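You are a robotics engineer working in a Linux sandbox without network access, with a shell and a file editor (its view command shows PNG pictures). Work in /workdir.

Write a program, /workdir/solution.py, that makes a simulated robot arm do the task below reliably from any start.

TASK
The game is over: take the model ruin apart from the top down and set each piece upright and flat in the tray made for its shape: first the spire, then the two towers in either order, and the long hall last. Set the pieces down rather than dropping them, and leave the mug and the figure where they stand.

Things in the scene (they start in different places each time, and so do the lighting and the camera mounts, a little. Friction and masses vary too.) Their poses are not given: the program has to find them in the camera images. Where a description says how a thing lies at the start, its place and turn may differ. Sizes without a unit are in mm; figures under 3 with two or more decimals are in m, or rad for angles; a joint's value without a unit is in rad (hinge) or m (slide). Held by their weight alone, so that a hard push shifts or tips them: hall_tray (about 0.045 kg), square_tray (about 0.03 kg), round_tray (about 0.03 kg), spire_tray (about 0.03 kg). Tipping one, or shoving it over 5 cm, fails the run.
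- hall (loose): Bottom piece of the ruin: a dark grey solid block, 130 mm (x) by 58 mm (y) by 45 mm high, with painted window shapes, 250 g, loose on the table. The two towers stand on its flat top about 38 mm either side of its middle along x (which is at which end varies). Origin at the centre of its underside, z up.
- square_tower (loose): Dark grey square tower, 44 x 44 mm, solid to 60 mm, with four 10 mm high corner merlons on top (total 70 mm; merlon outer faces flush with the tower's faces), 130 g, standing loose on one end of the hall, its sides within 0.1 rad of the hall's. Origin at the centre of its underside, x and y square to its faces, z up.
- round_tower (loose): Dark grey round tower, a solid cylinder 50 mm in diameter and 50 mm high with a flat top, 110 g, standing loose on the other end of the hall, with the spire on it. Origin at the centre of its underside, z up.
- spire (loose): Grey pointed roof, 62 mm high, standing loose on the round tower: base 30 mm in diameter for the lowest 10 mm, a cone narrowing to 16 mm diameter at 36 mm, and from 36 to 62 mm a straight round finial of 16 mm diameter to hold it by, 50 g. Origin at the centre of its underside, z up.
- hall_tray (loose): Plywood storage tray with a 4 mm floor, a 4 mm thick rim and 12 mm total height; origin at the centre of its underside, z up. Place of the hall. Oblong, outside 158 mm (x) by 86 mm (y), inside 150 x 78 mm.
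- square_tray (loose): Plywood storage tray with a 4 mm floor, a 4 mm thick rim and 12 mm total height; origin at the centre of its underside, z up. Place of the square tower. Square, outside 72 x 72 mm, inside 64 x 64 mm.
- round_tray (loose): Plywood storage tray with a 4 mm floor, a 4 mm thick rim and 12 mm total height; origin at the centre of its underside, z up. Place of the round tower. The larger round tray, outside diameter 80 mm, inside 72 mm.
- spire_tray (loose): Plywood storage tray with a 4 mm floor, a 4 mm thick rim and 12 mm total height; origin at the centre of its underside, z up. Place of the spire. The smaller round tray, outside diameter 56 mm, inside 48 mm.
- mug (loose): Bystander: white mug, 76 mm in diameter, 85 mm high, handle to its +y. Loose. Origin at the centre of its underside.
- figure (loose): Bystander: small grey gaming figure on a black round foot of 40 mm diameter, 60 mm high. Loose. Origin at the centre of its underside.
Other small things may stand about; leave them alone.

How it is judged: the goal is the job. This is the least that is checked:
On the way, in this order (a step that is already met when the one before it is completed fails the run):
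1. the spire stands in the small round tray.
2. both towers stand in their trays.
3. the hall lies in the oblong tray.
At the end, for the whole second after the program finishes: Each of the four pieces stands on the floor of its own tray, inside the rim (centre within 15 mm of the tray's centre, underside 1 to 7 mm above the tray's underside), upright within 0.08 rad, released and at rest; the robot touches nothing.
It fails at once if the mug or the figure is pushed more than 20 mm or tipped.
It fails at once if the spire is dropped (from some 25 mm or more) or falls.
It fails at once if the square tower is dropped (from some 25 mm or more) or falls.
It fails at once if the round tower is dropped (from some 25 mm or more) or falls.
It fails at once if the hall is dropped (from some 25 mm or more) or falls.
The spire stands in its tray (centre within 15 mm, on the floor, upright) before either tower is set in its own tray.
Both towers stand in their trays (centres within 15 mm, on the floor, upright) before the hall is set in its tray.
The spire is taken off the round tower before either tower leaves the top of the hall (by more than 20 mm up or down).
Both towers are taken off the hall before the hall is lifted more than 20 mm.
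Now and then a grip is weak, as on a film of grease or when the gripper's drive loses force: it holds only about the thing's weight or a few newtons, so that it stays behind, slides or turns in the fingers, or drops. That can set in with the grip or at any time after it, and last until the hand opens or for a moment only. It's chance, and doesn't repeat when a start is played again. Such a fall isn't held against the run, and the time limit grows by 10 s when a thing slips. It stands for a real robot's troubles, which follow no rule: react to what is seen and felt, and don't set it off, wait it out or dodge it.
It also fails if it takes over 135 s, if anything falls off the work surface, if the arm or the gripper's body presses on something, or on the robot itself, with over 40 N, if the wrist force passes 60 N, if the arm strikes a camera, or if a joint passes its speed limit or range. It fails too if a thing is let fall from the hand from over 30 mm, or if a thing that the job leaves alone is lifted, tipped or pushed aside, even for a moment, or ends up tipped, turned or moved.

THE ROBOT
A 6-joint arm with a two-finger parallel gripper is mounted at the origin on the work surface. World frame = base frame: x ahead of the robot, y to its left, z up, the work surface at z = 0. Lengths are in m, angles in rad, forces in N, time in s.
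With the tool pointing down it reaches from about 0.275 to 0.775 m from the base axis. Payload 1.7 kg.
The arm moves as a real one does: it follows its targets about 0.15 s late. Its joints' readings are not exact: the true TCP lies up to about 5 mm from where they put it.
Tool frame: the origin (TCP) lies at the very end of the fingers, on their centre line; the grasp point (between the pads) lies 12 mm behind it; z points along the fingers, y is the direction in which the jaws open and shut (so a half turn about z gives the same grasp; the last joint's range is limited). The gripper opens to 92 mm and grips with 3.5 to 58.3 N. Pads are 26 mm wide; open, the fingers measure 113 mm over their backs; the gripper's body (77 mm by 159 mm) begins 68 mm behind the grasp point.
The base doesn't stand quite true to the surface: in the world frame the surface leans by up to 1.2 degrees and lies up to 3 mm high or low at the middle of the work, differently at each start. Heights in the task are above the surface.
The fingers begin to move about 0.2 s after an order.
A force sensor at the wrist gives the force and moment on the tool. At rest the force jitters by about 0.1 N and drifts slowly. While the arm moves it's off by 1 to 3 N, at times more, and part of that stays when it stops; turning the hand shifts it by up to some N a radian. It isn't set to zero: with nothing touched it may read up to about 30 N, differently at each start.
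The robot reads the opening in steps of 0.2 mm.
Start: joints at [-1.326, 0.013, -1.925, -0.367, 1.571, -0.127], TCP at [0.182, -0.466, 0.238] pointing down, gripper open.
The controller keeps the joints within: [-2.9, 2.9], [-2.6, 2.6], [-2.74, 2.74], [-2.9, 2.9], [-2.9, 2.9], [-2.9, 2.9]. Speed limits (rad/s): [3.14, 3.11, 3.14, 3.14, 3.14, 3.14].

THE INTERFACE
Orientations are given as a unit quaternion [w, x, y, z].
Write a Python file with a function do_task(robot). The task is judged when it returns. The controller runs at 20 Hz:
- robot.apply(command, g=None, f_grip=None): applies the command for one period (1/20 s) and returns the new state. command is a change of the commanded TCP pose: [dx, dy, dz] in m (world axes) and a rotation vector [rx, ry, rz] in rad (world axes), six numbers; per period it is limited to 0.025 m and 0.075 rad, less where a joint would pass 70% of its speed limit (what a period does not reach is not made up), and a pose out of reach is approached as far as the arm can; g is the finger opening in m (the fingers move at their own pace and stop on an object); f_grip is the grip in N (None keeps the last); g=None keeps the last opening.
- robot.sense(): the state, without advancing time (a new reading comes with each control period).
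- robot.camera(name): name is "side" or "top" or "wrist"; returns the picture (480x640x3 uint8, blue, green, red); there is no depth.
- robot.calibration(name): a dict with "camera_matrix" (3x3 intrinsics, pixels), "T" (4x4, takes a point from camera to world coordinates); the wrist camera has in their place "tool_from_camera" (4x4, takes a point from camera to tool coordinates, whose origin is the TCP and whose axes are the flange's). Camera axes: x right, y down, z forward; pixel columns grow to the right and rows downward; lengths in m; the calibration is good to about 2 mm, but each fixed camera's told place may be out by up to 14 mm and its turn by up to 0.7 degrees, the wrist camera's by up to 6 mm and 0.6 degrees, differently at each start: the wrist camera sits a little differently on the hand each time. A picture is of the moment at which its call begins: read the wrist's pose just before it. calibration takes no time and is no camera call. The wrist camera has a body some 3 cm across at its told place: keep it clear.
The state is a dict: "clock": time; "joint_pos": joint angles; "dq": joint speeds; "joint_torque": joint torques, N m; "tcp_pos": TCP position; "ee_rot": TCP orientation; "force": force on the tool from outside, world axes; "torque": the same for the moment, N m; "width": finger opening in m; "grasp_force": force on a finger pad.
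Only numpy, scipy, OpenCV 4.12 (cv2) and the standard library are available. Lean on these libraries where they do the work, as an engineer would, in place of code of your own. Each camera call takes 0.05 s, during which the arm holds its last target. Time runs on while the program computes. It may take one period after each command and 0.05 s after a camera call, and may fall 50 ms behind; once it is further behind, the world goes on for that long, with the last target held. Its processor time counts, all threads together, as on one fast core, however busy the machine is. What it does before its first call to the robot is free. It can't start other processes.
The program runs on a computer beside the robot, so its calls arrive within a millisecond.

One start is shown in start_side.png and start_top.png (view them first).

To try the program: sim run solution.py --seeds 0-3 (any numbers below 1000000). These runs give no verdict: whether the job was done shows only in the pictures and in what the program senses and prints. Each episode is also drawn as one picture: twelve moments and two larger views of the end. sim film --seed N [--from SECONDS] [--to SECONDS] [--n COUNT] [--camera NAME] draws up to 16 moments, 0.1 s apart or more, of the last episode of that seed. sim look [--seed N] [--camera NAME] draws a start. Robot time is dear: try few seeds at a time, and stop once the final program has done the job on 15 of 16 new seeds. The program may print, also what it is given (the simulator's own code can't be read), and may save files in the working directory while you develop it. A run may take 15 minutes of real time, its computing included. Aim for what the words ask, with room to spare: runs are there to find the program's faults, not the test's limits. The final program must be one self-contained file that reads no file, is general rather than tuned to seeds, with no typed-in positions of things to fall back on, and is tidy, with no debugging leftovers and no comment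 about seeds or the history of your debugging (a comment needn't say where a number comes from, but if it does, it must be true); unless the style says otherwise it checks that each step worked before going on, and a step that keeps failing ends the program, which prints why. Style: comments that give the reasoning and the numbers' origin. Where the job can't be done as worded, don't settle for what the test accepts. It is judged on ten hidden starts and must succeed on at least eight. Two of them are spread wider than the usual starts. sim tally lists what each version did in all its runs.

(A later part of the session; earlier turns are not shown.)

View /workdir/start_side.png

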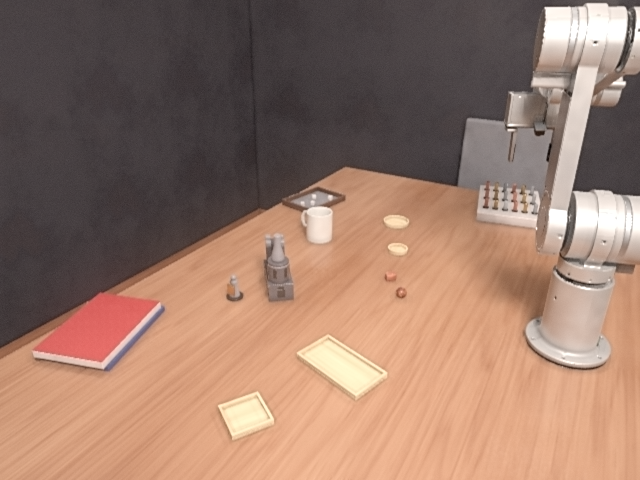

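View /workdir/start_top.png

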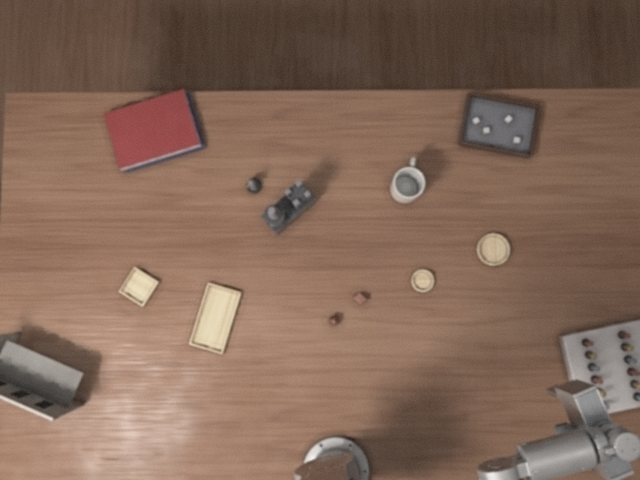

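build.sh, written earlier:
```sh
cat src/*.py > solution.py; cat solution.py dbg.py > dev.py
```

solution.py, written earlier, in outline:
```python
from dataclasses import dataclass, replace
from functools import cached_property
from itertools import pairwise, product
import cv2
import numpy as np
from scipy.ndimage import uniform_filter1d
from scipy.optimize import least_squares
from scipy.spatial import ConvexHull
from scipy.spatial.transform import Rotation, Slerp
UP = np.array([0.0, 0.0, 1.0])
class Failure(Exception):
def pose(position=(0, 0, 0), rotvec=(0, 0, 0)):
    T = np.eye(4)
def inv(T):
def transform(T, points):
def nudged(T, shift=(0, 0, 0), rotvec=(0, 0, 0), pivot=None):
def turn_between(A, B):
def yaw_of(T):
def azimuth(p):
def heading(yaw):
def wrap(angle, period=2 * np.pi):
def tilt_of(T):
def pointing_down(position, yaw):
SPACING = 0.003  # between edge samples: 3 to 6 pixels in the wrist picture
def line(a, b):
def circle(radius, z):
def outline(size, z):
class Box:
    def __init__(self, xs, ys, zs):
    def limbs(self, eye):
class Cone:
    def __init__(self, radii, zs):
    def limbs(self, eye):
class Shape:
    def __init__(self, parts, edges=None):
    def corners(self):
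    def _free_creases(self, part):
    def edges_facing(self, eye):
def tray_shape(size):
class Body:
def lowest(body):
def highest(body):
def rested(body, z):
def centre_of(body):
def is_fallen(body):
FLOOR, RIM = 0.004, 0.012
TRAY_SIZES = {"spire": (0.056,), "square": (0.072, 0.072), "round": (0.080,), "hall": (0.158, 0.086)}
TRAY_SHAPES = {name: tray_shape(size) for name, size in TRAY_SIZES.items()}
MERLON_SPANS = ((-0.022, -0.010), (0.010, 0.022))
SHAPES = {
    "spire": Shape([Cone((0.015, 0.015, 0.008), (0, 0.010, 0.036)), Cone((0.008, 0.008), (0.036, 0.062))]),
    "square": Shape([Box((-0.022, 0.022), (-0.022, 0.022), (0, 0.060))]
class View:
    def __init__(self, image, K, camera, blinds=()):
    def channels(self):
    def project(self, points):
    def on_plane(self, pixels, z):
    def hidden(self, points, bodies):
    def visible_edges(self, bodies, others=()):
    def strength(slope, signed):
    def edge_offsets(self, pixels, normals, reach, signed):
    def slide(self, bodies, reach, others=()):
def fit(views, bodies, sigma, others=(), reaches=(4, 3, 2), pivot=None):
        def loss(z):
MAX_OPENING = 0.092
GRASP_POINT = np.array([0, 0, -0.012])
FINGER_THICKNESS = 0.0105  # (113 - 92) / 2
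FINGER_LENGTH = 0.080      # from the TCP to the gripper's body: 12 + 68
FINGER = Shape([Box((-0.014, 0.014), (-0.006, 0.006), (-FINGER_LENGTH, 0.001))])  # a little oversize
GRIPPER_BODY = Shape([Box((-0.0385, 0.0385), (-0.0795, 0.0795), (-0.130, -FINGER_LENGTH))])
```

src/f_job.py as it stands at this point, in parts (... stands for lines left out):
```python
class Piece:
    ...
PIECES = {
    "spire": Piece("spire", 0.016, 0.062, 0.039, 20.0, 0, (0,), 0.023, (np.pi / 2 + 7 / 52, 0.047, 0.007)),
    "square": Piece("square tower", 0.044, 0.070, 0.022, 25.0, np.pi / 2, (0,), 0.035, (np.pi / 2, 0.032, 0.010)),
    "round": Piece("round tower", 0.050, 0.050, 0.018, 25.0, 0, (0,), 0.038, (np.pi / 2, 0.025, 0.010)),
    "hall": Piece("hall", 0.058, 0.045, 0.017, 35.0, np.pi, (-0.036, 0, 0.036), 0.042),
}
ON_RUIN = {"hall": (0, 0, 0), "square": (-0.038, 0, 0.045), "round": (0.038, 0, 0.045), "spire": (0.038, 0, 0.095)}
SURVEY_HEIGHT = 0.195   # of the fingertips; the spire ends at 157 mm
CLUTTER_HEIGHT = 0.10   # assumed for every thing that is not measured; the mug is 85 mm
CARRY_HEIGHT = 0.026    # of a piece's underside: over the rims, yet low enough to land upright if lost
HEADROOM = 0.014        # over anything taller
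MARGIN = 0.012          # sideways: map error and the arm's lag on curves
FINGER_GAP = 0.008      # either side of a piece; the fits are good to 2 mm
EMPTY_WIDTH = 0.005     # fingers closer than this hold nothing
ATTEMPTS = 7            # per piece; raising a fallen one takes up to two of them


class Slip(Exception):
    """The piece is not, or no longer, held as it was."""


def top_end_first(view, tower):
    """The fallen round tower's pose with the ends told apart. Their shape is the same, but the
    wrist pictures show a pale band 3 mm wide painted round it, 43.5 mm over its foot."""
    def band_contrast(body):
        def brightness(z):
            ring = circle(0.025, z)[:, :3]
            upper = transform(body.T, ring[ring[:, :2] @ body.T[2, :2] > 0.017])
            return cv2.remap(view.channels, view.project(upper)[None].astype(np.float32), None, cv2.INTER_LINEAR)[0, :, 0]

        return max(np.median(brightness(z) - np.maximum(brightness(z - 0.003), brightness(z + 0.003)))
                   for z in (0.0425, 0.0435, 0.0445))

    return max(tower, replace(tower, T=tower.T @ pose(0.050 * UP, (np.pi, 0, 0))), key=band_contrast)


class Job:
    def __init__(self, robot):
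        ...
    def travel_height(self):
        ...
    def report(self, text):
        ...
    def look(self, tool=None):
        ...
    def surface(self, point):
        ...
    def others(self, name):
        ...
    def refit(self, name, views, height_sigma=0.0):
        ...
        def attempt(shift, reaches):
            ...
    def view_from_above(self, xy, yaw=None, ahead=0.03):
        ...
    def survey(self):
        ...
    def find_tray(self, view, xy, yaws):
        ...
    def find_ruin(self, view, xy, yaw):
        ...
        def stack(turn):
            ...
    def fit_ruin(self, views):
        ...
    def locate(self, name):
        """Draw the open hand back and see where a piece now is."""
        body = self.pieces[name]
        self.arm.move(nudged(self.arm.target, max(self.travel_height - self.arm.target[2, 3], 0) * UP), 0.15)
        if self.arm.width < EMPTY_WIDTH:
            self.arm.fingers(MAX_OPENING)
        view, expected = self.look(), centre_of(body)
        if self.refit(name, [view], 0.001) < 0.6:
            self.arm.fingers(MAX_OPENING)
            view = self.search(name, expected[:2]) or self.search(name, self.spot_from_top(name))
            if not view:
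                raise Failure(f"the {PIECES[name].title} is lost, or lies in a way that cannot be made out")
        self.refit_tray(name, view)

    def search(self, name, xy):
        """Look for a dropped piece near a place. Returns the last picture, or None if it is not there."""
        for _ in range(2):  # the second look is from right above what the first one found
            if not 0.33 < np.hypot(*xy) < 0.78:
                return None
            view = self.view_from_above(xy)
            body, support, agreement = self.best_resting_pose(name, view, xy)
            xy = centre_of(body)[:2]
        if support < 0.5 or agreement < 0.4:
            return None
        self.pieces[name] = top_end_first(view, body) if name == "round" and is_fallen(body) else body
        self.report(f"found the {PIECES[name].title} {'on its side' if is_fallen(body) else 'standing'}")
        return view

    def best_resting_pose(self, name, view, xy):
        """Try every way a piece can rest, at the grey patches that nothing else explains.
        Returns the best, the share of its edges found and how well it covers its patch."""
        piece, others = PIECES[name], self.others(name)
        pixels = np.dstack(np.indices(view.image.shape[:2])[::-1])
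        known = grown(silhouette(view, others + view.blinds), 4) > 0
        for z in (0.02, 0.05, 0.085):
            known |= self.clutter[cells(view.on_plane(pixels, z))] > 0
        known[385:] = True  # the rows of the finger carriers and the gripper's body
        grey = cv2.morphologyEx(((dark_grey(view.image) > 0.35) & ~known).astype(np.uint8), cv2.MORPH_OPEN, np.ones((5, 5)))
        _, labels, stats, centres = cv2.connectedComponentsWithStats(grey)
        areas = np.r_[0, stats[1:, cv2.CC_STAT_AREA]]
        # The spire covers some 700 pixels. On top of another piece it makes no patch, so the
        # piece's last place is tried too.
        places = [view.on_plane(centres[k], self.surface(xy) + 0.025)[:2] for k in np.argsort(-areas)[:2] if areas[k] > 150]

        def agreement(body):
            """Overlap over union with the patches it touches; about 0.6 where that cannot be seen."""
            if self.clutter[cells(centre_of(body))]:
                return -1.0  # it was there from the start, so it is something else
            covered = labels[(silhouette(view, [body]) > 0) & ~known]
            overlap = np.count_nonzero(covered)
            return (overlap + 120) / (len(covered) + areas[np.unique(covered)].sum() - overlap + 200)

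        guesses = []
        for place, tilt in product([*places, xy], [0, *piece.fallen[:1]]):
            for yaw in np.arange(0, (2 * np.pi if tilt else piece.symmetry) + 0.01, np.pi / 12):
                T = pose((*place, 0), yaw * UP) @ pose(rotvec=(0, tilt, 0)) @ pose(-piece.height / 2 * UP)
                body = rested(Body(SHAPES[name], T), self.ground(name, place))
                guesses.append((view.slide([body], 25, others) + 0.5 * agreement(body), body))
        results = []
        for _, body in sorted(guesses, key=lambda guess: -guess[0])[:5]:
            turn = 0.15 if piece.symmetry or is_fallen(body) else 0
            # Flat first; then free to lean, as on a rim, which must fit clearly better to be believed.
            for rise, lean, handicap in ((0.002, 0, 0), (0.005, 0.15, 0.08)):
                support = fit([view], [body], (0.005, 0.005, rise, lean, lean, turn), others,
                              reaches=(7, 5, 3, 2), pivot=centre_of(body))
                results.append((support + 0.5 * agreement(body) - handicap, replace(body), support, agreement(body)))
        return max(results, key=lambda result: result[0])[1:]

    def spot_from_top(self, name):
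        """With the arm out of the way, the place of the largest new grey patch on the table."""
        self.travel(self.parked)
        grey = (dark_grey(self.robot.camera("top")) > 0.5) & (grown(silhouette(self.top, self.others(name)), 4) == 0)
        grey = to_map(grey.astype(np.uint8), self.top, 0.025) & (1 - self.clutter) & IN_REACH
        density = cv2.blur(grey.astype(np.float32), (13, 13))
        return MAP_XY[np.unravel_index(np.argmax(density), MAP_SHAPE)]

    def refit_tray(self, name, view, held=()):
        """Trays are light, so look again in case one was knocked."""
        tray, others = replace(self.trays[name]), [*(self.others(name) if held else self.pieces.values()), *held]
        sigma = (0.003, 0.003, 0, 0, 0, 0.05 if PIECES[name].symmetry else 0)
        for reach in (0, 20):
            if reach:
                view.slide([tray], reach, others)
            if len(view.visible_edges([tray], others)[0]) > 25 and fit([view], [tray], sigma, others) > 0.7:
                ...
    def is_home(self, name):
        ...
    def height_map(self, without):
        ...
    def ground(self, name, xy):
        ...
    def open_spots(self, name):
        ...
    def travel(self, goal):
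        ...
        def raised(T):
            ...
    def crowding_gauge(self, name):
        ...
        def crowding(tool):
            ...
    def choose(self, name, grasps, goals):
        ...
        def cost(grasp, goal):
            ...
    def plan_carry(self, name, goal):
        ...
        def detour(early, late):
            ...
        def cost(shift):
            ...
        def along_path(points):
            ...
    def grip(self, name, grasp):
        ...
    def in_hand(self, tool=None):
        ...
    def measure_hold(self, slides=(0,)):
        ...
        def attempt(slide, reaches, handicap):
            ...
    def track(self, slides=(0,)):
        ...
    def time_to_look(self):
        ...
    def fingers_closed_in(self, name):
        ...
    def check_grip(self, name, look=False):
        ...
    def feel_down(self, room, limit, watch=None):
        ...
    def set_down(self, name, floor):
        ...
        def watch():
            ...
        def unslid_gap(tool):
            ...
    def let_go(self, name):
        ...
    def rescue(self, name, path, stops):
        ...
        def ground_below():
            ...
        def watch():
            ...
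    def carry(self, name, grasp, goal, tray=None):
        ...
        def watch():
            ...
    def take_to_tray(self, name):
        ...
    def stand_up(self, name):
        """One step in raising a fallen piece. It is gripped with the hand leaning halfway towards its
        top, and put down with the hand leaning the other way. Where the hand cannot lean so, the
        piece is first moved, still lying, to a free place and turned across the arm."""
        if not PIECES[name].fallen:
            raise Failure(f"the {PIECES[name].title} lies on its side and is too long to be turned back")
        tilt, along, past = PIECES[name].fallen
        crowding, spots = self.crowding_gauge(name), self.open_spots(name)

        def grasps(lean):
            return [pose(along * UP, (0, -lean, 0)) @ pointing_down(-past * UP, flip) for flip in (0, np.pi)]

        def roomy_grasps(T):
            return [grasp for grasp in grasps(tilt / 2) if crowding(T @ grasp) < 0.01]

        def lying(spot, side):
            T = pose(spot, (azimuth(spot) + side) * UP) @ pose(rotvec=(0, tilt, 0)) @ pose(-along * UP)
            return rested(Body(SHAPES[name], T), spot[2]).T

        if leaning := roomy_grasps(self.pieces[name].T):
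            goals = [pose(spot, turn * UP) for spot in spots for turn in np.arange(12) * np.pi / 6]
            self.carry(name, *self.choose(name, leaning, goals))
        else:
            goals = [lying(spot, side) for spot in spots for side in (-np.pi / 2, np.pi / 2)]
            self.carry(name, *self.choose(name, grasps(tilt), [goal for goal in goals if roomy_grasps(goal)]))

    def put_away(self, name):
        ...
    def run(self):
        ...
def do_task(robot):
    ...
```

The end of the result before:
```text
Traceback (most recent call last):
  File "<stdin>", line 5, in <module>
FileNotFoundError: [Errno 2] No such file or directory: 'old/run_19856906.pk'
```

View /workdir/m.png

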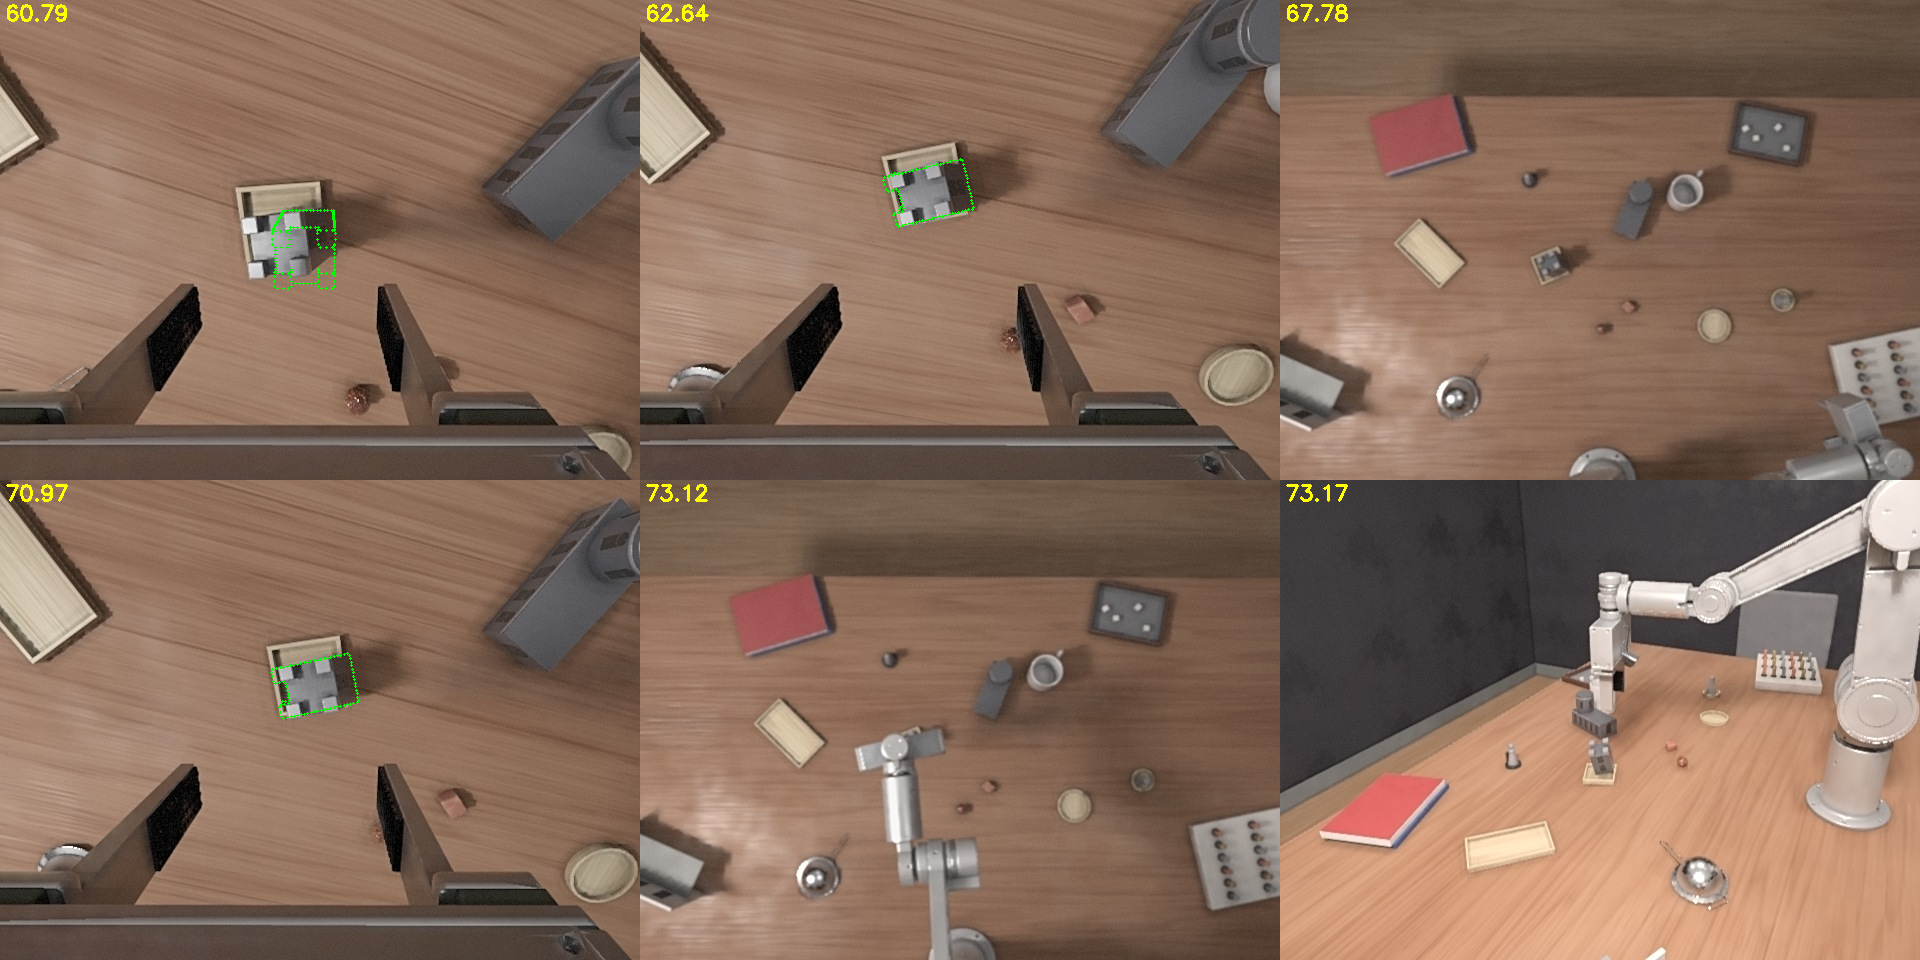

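```bash
cd /workdir; python3 - <<'E'
from solution import *
import pickle
T=[]
for f,ts in (('d/run_37832667.pk',(28.78,46.74,62.64)),('old/run_29109628.pk',(53.64,)),('old/run_32808782.pk',(24.2,)),('old/run_30272271.pk',(22.2,))):
    L=pickle.load(open(f,'rb'))
    for t in ts:
        im=cv2.imdecode(min(L['pics'],key=lambda p:abs(p[1]['clock']-t))[2],1)
        r,y,w,b=colour_cues(im);v=lambda a:cv2.cvtColor(np.clip(a,0,255).astype(np.uint8),8)
        T.append(np.hstack([x[80:360,130:530] for x in(im,v(w*200),v(128+b*200),v((dark_grey(im)>.35)*255),v((w<.45)*255))]))
cv2.imwrite('m.png',np.vstack(T))
E
```

View /workdir/m.png

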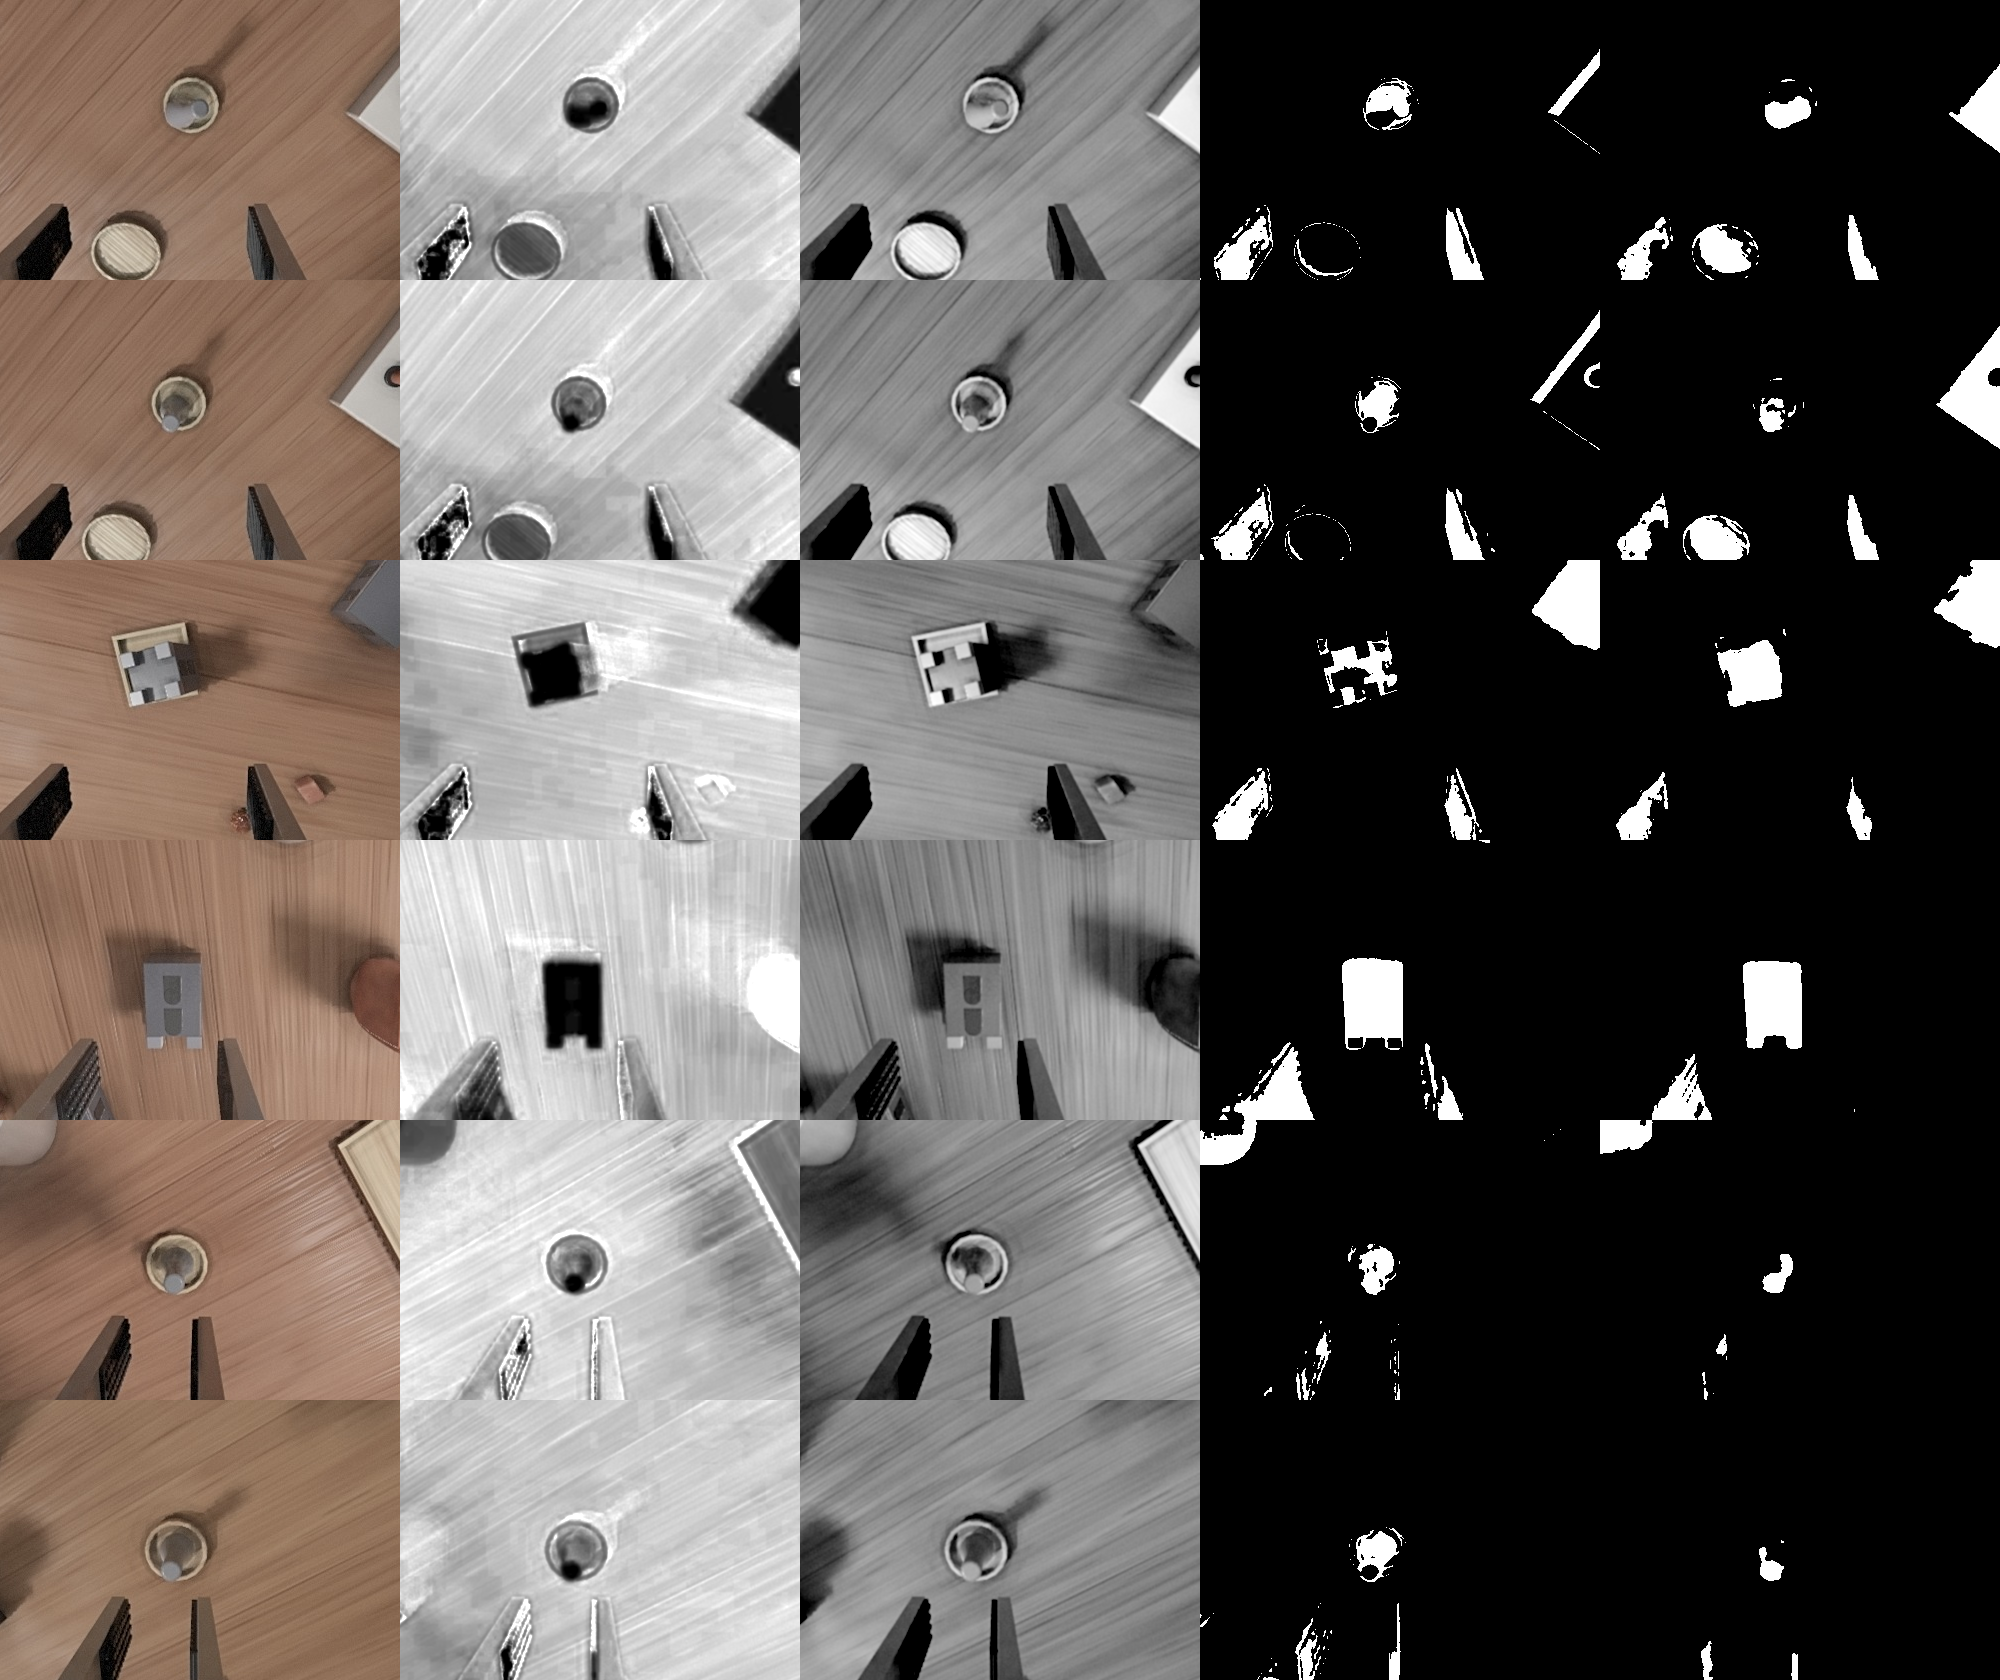

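```bash
cd /workdir; cat > ed.py <<'E'
def edit(p):
    global s,path; path=p; s=open(p).read()
def save(): open(path,'w').write(s)
def between(a,b,new):
    global s
    i=s.index(a);j=s.index(b,i);s=s[:i]+new+s[j:]
def rep(a,b):
    global s
    assert a in s,a
    s=s.replace(a,b)
E
python3 - <<'E'
from ed import *
edit('src/f_job.py')
between("    def search(","    def spot_from_top",'''    def search(self, name, xy):
        """Look for a dropped piece near a place, then again from another side, which shows how it
        leans. Returns the last picture, or None if the piece is not there."""
        views = []
        for turn, ahead in ((0, 0.03), (1.2, 0)):
            if not 0.33 < np.hypot(*xy) < 0.78:  # the arm's reach at table height
                return None
            views.append(self.view_from_above(xy, azimuth(xy) + turn, ahead))
            body, support, agreement = self.best_resting_pose(name, views, xy)
            xy = centre_of(body)[:2]
        if support < 0.5 or agreement < 0.3:
            return None
        self.pieces[name] = top_end_first(views[-1], body) if name == "round" and is_fallen(body) else body
        self.report(f"found the {PIECES[name].title}, tilted by {tilt_of(body.T):.2f} rad")
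        return views[-1]

    def grey_patches(self, name, view):
        """The grey patches in a wrist picture that nothing but a given piece can explain: their
        labels (-1 where the picture cannot tell), areas and centres."""
        known = grown(silhouette(view, self.others(name) + view.blinds), 4) > 0
        for z in (0.02, 0.05, 0.085):
            known |= self.clutter[cells(view.on_plane(np.dstack(np.indices(known.shape)[::-1]), z))] > 0
        known[385:] = True  # the rows of the finger carriers and the gripper's body
        grey = (dark_grey(view.image) > 0.35) | (colour_cues(view.image)[2] < 0.3)  # lit faces are not dark
        grey = cv2.morphologyEx((grey & ~known).astype(np.uint8), cv2.MORPH_OPEN, np.ones((5, 5)))
        _, labels, stats, centres = cv2.connectedComponentsWithStats(grey)
        return np.where(known, -1, labels), np.r_[0, stats[1:, cv2.CC_STAT_AREA]], centres

    def best_resting_pose(self, name, views, xy):
        """Try every way a piece can rest, at the largest grey patches and at a given place (on top of
        another piece it makes no patch). Returns the best, the share of its edges found and how
        well it covers its patch."""
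        piece, others, view = PIECES[name], self.others(name), views[-1]
        labels, areas, centres = self.grey_patches(name, view)
        places = [view.on_plane(centres[k], self.surface(xy) + 0.025)[:2] for k in np.argsort(-areas)[:2]
                  if areas[k] > 150]  # the spire covers some 700 pixels
        if all(np.linalg.norm(place - xy) > 0.015 for place in places):
            places.append(xy)

        def agreement(body):
            """Overlap over union with the patches it touches; about 0.6 where that cannot be seen."""
            if self.clutter[cells(centre_of(body))]:
                return -1.0  # something was there from the start
            covered = labels[(silhouette(view, [body]) > 0) & (labels >= 0)]
            overlap = np.count_nonzero(covered)
            return (overlap + 120) / (len(covered) + areas[np.unique(covered)].sum() - overlap + 200)

        guesses = []
        for place in places:
            ground = self.ground(name, place)
            for T in resting_attitudes(piece):
                body = rested(Body(SHAPES[name], pose((*place, 0)) @ T @ pose(-piece.height / 2 * UP)), ground)
                guesses.append((view.slide([body], 20, others) + 0.3 * agreement(body), body))
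        results = []
        for _, body in sorted(guesses, key=lambda guess: -guess[0])[:8]:
            turn = 0.15 if piece.symmetry or is_fallen(body) else 0
            # First as guessed, then free to lean, which must fit clearly better to be believed.
            for rise, lean in ((0.002, 0), (0.005, 0.15)):
                support = fit(views, [body], (0.005, 0.005, rise, lean, lean, turn), others,
                              reaches=(7, 5, 3, 2), pivot=centre_of(body))
                merit = support + 0.3 * agreement(body) - (0.06 if lean else 0)
                results.append((merit, replace(body), support, agreement(body)))
        return max(results, key=lambda result: result[0])[1:]

''')
rep('''def top_end_first''','''def resting_attitudes(piece):
    """Turns in which a dropped piece may come to rest: standing, leaning on a rim, or on its side."""
    leans = [pose()]
    if piece.fallen:  # the small pieces; the hall is too broad to lean far or to fall over
        leans += [pose(rotvec=0.3 * heading(angle)) for angle in np.arange(8) * np.pi / 4]
        for yaw in np.arange(24) * np.pi / 12:
            yield pose(rotvec=yaw * UP) @ pose(rotvec=(0, piece.fallen[0], 0))
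    for lean, yaw in product(leans, np.arange(0, max(piece.symmetry - 0.01, 0.01), np.pi / 12)):
        yield lean @ pose(rotvec=yaw * UP)


def top_end_first''')
rep("if self.refit(name, [view], 0.001) < 0.6:","if self.refit(name, [view], 0.001) < 0.68:")
rep('''        if not PIECES[name].fallen:
            raise Failure(f"the {PIECES[name].title} lies on its side and is too long to be turned back")
''','')
save()
E
sh build.sh; cat > t_s.py <<'E'
from solution import *
import pickle,time,glob
np.set_printoptions(precision=2,suppress=True)
def tool(s): return pose(s['tcp_pos'],Rotation.from_quat(s['ee_rot'],scalar_first=True).as_rotvec())
T=[]
for f,n,ts,xy in (('d/run_37832667.pk','spire',(26.78,30.64),(.43,-.45)),('d/run_37832667.pk','spire',(33.09,28.78),(.43,-.45)),('d/run_37832667.pk','spire',(40.89,46.74),(.43,-.45)),('d/run_37832667.pk','square',(60.79,64.37),(.52,.11)),('old/run_29109628.pk','square',(47.44,53.64),(.6,.04))):
    L=pickle.load(open(f,'rb'));K=L['cal']['wrist']['camera_matrix'];a=[x for x in L['fits'] if len(x[2])==4][0];M=inv(tool(L['pics'][a[3][0]][1]))@a[4]
    P=[min(L['pics'],key=lambda p:abs(p[1]['clock']-t)) for t in ts]
    V=[View(cv2.imdecode(p[2],1),K,tool(p[1])@M,hand_bodies(tool(p[1]),p[1]['width'],BODY_IN_SIGHT)) for p in P]
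    j=Job.__new__(Job);j.levels=[];j.pieces={};j.trays={};j.clutter=(L['plans'][0][1]==100).astype(np.uint8)
    t=time.time();b,s,g=j.best_resting_pose(n,V,np.array(xy));print(n,b.T[:3,3]*1e3,b.T[:3,2],s,g,time.time()-t)
    for v in V:
        px=v.visible_edges([b])[1];c=px.mean(0).astype(int)-60;im=cv2.resize(v.image[c[1]:c[1]+120,c[0]:c[0]+120],None,fx=3,fy=3,interpolation=2)
        for p in (px-c)*3+1: cv2.circle(im,p.astype(int),1,(0,255,0),-1)
        T.append(im)
cv2.imwrite('m.png',np.vstack([np.hstack(T[0::2]),np.hstack(T[1::2])]))
# support seen after normal set-downs with the present models
for f in sorted(glob.glob('old/run*')):
    L=pickle.load(open(f,'rb'));K=L['cal']['wrist']['camera_matrix'];o=[]
    for x,y in zip(L['fits'],L['fits'][1:]):
        if y[2][0][0]=='T'+x[2][0][0] and x[4][2,3]>0 and x[0]==y[0]:
            j=Job.__new__(Job);n=x[2][0][0];j.pieces={n:Body(SHAPES[n],x[2][0][1])}
            o.append(n[:2]+' %.2f'%j.refit(n,[View(cv2.imdecode(L['pics'][x[3][0]][2],1),K,x[4],[Body(s,t) for s,t in zip((FINGER,FINGER,BODY_IN_SIGHT),x[5])])],.001))
    print(o)
E
python3 t_s.py
```

View /workdir/m.png

```text
spire [ 423.61 -444.29    4.13] [ 0.21 -0.21  0.96] 0.6282051282051282 0.2951167728237792 0.7075679302215576
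spire [ 424.15 -444.39    6.05] [ 0.21 -0.21  0.96] 0.6263736263736264 0.3322949117341641 0.6782350540161133
spire [ 425.96 -440.75   -1.42] [-0.    0.02  1.  ] 0.6619718309859155 0.5986798679867987 0.6991367340087891
square [517.   107.73  10.27] [0.05 0.28 0.96] 0.8922558922558923 0.814619442351168 1.2160978317260742
square [617.03  63.98  24.06] [-0.11 -0.99  0.  ] 0.835820895522388 0.8831842576028622 1.4682080745697021
['sp 0.73', 'sq 0.85', 'ro 0.73', 'ha 0.87']
['sp 0.73', 'sq 0.91', 'ro 0.82', 'ha 0.85']
['sp 0.71', 'sq 0.83', 'ro 0.92', 'ha 0.96']
['sp 0.70', 'sq 0.92', 'ro 0.77', 'ha 0.93']
['sp 0.74', 'sq 0.89', 'ro 0.81', 'ha 0.91']
['sp 0.75', 'sq 0.89', 'ro 0.83', 'ha 0.90']
['sp 0.72', 'sq 0.75', 'ro 0.84', 'ha 0.86']
['sp 0.83', 'sq 0.90', 'sq 0.82', 'ro 0.85', 'ha 0.86']
['sp 0.73', 'sq 0.86', 'ro 0.82', 'ha 0.80']
['sp 0.73', 'sq 0.88', 'ro 0.81', 'ha 0.88']
['sp 0.63', 'sq 0.91', 'ro 0.89', 'ha 0.85']
['sp 0.77', 'sq 0.88', 'ro 0.80', 'ha 0.93']
[]
```

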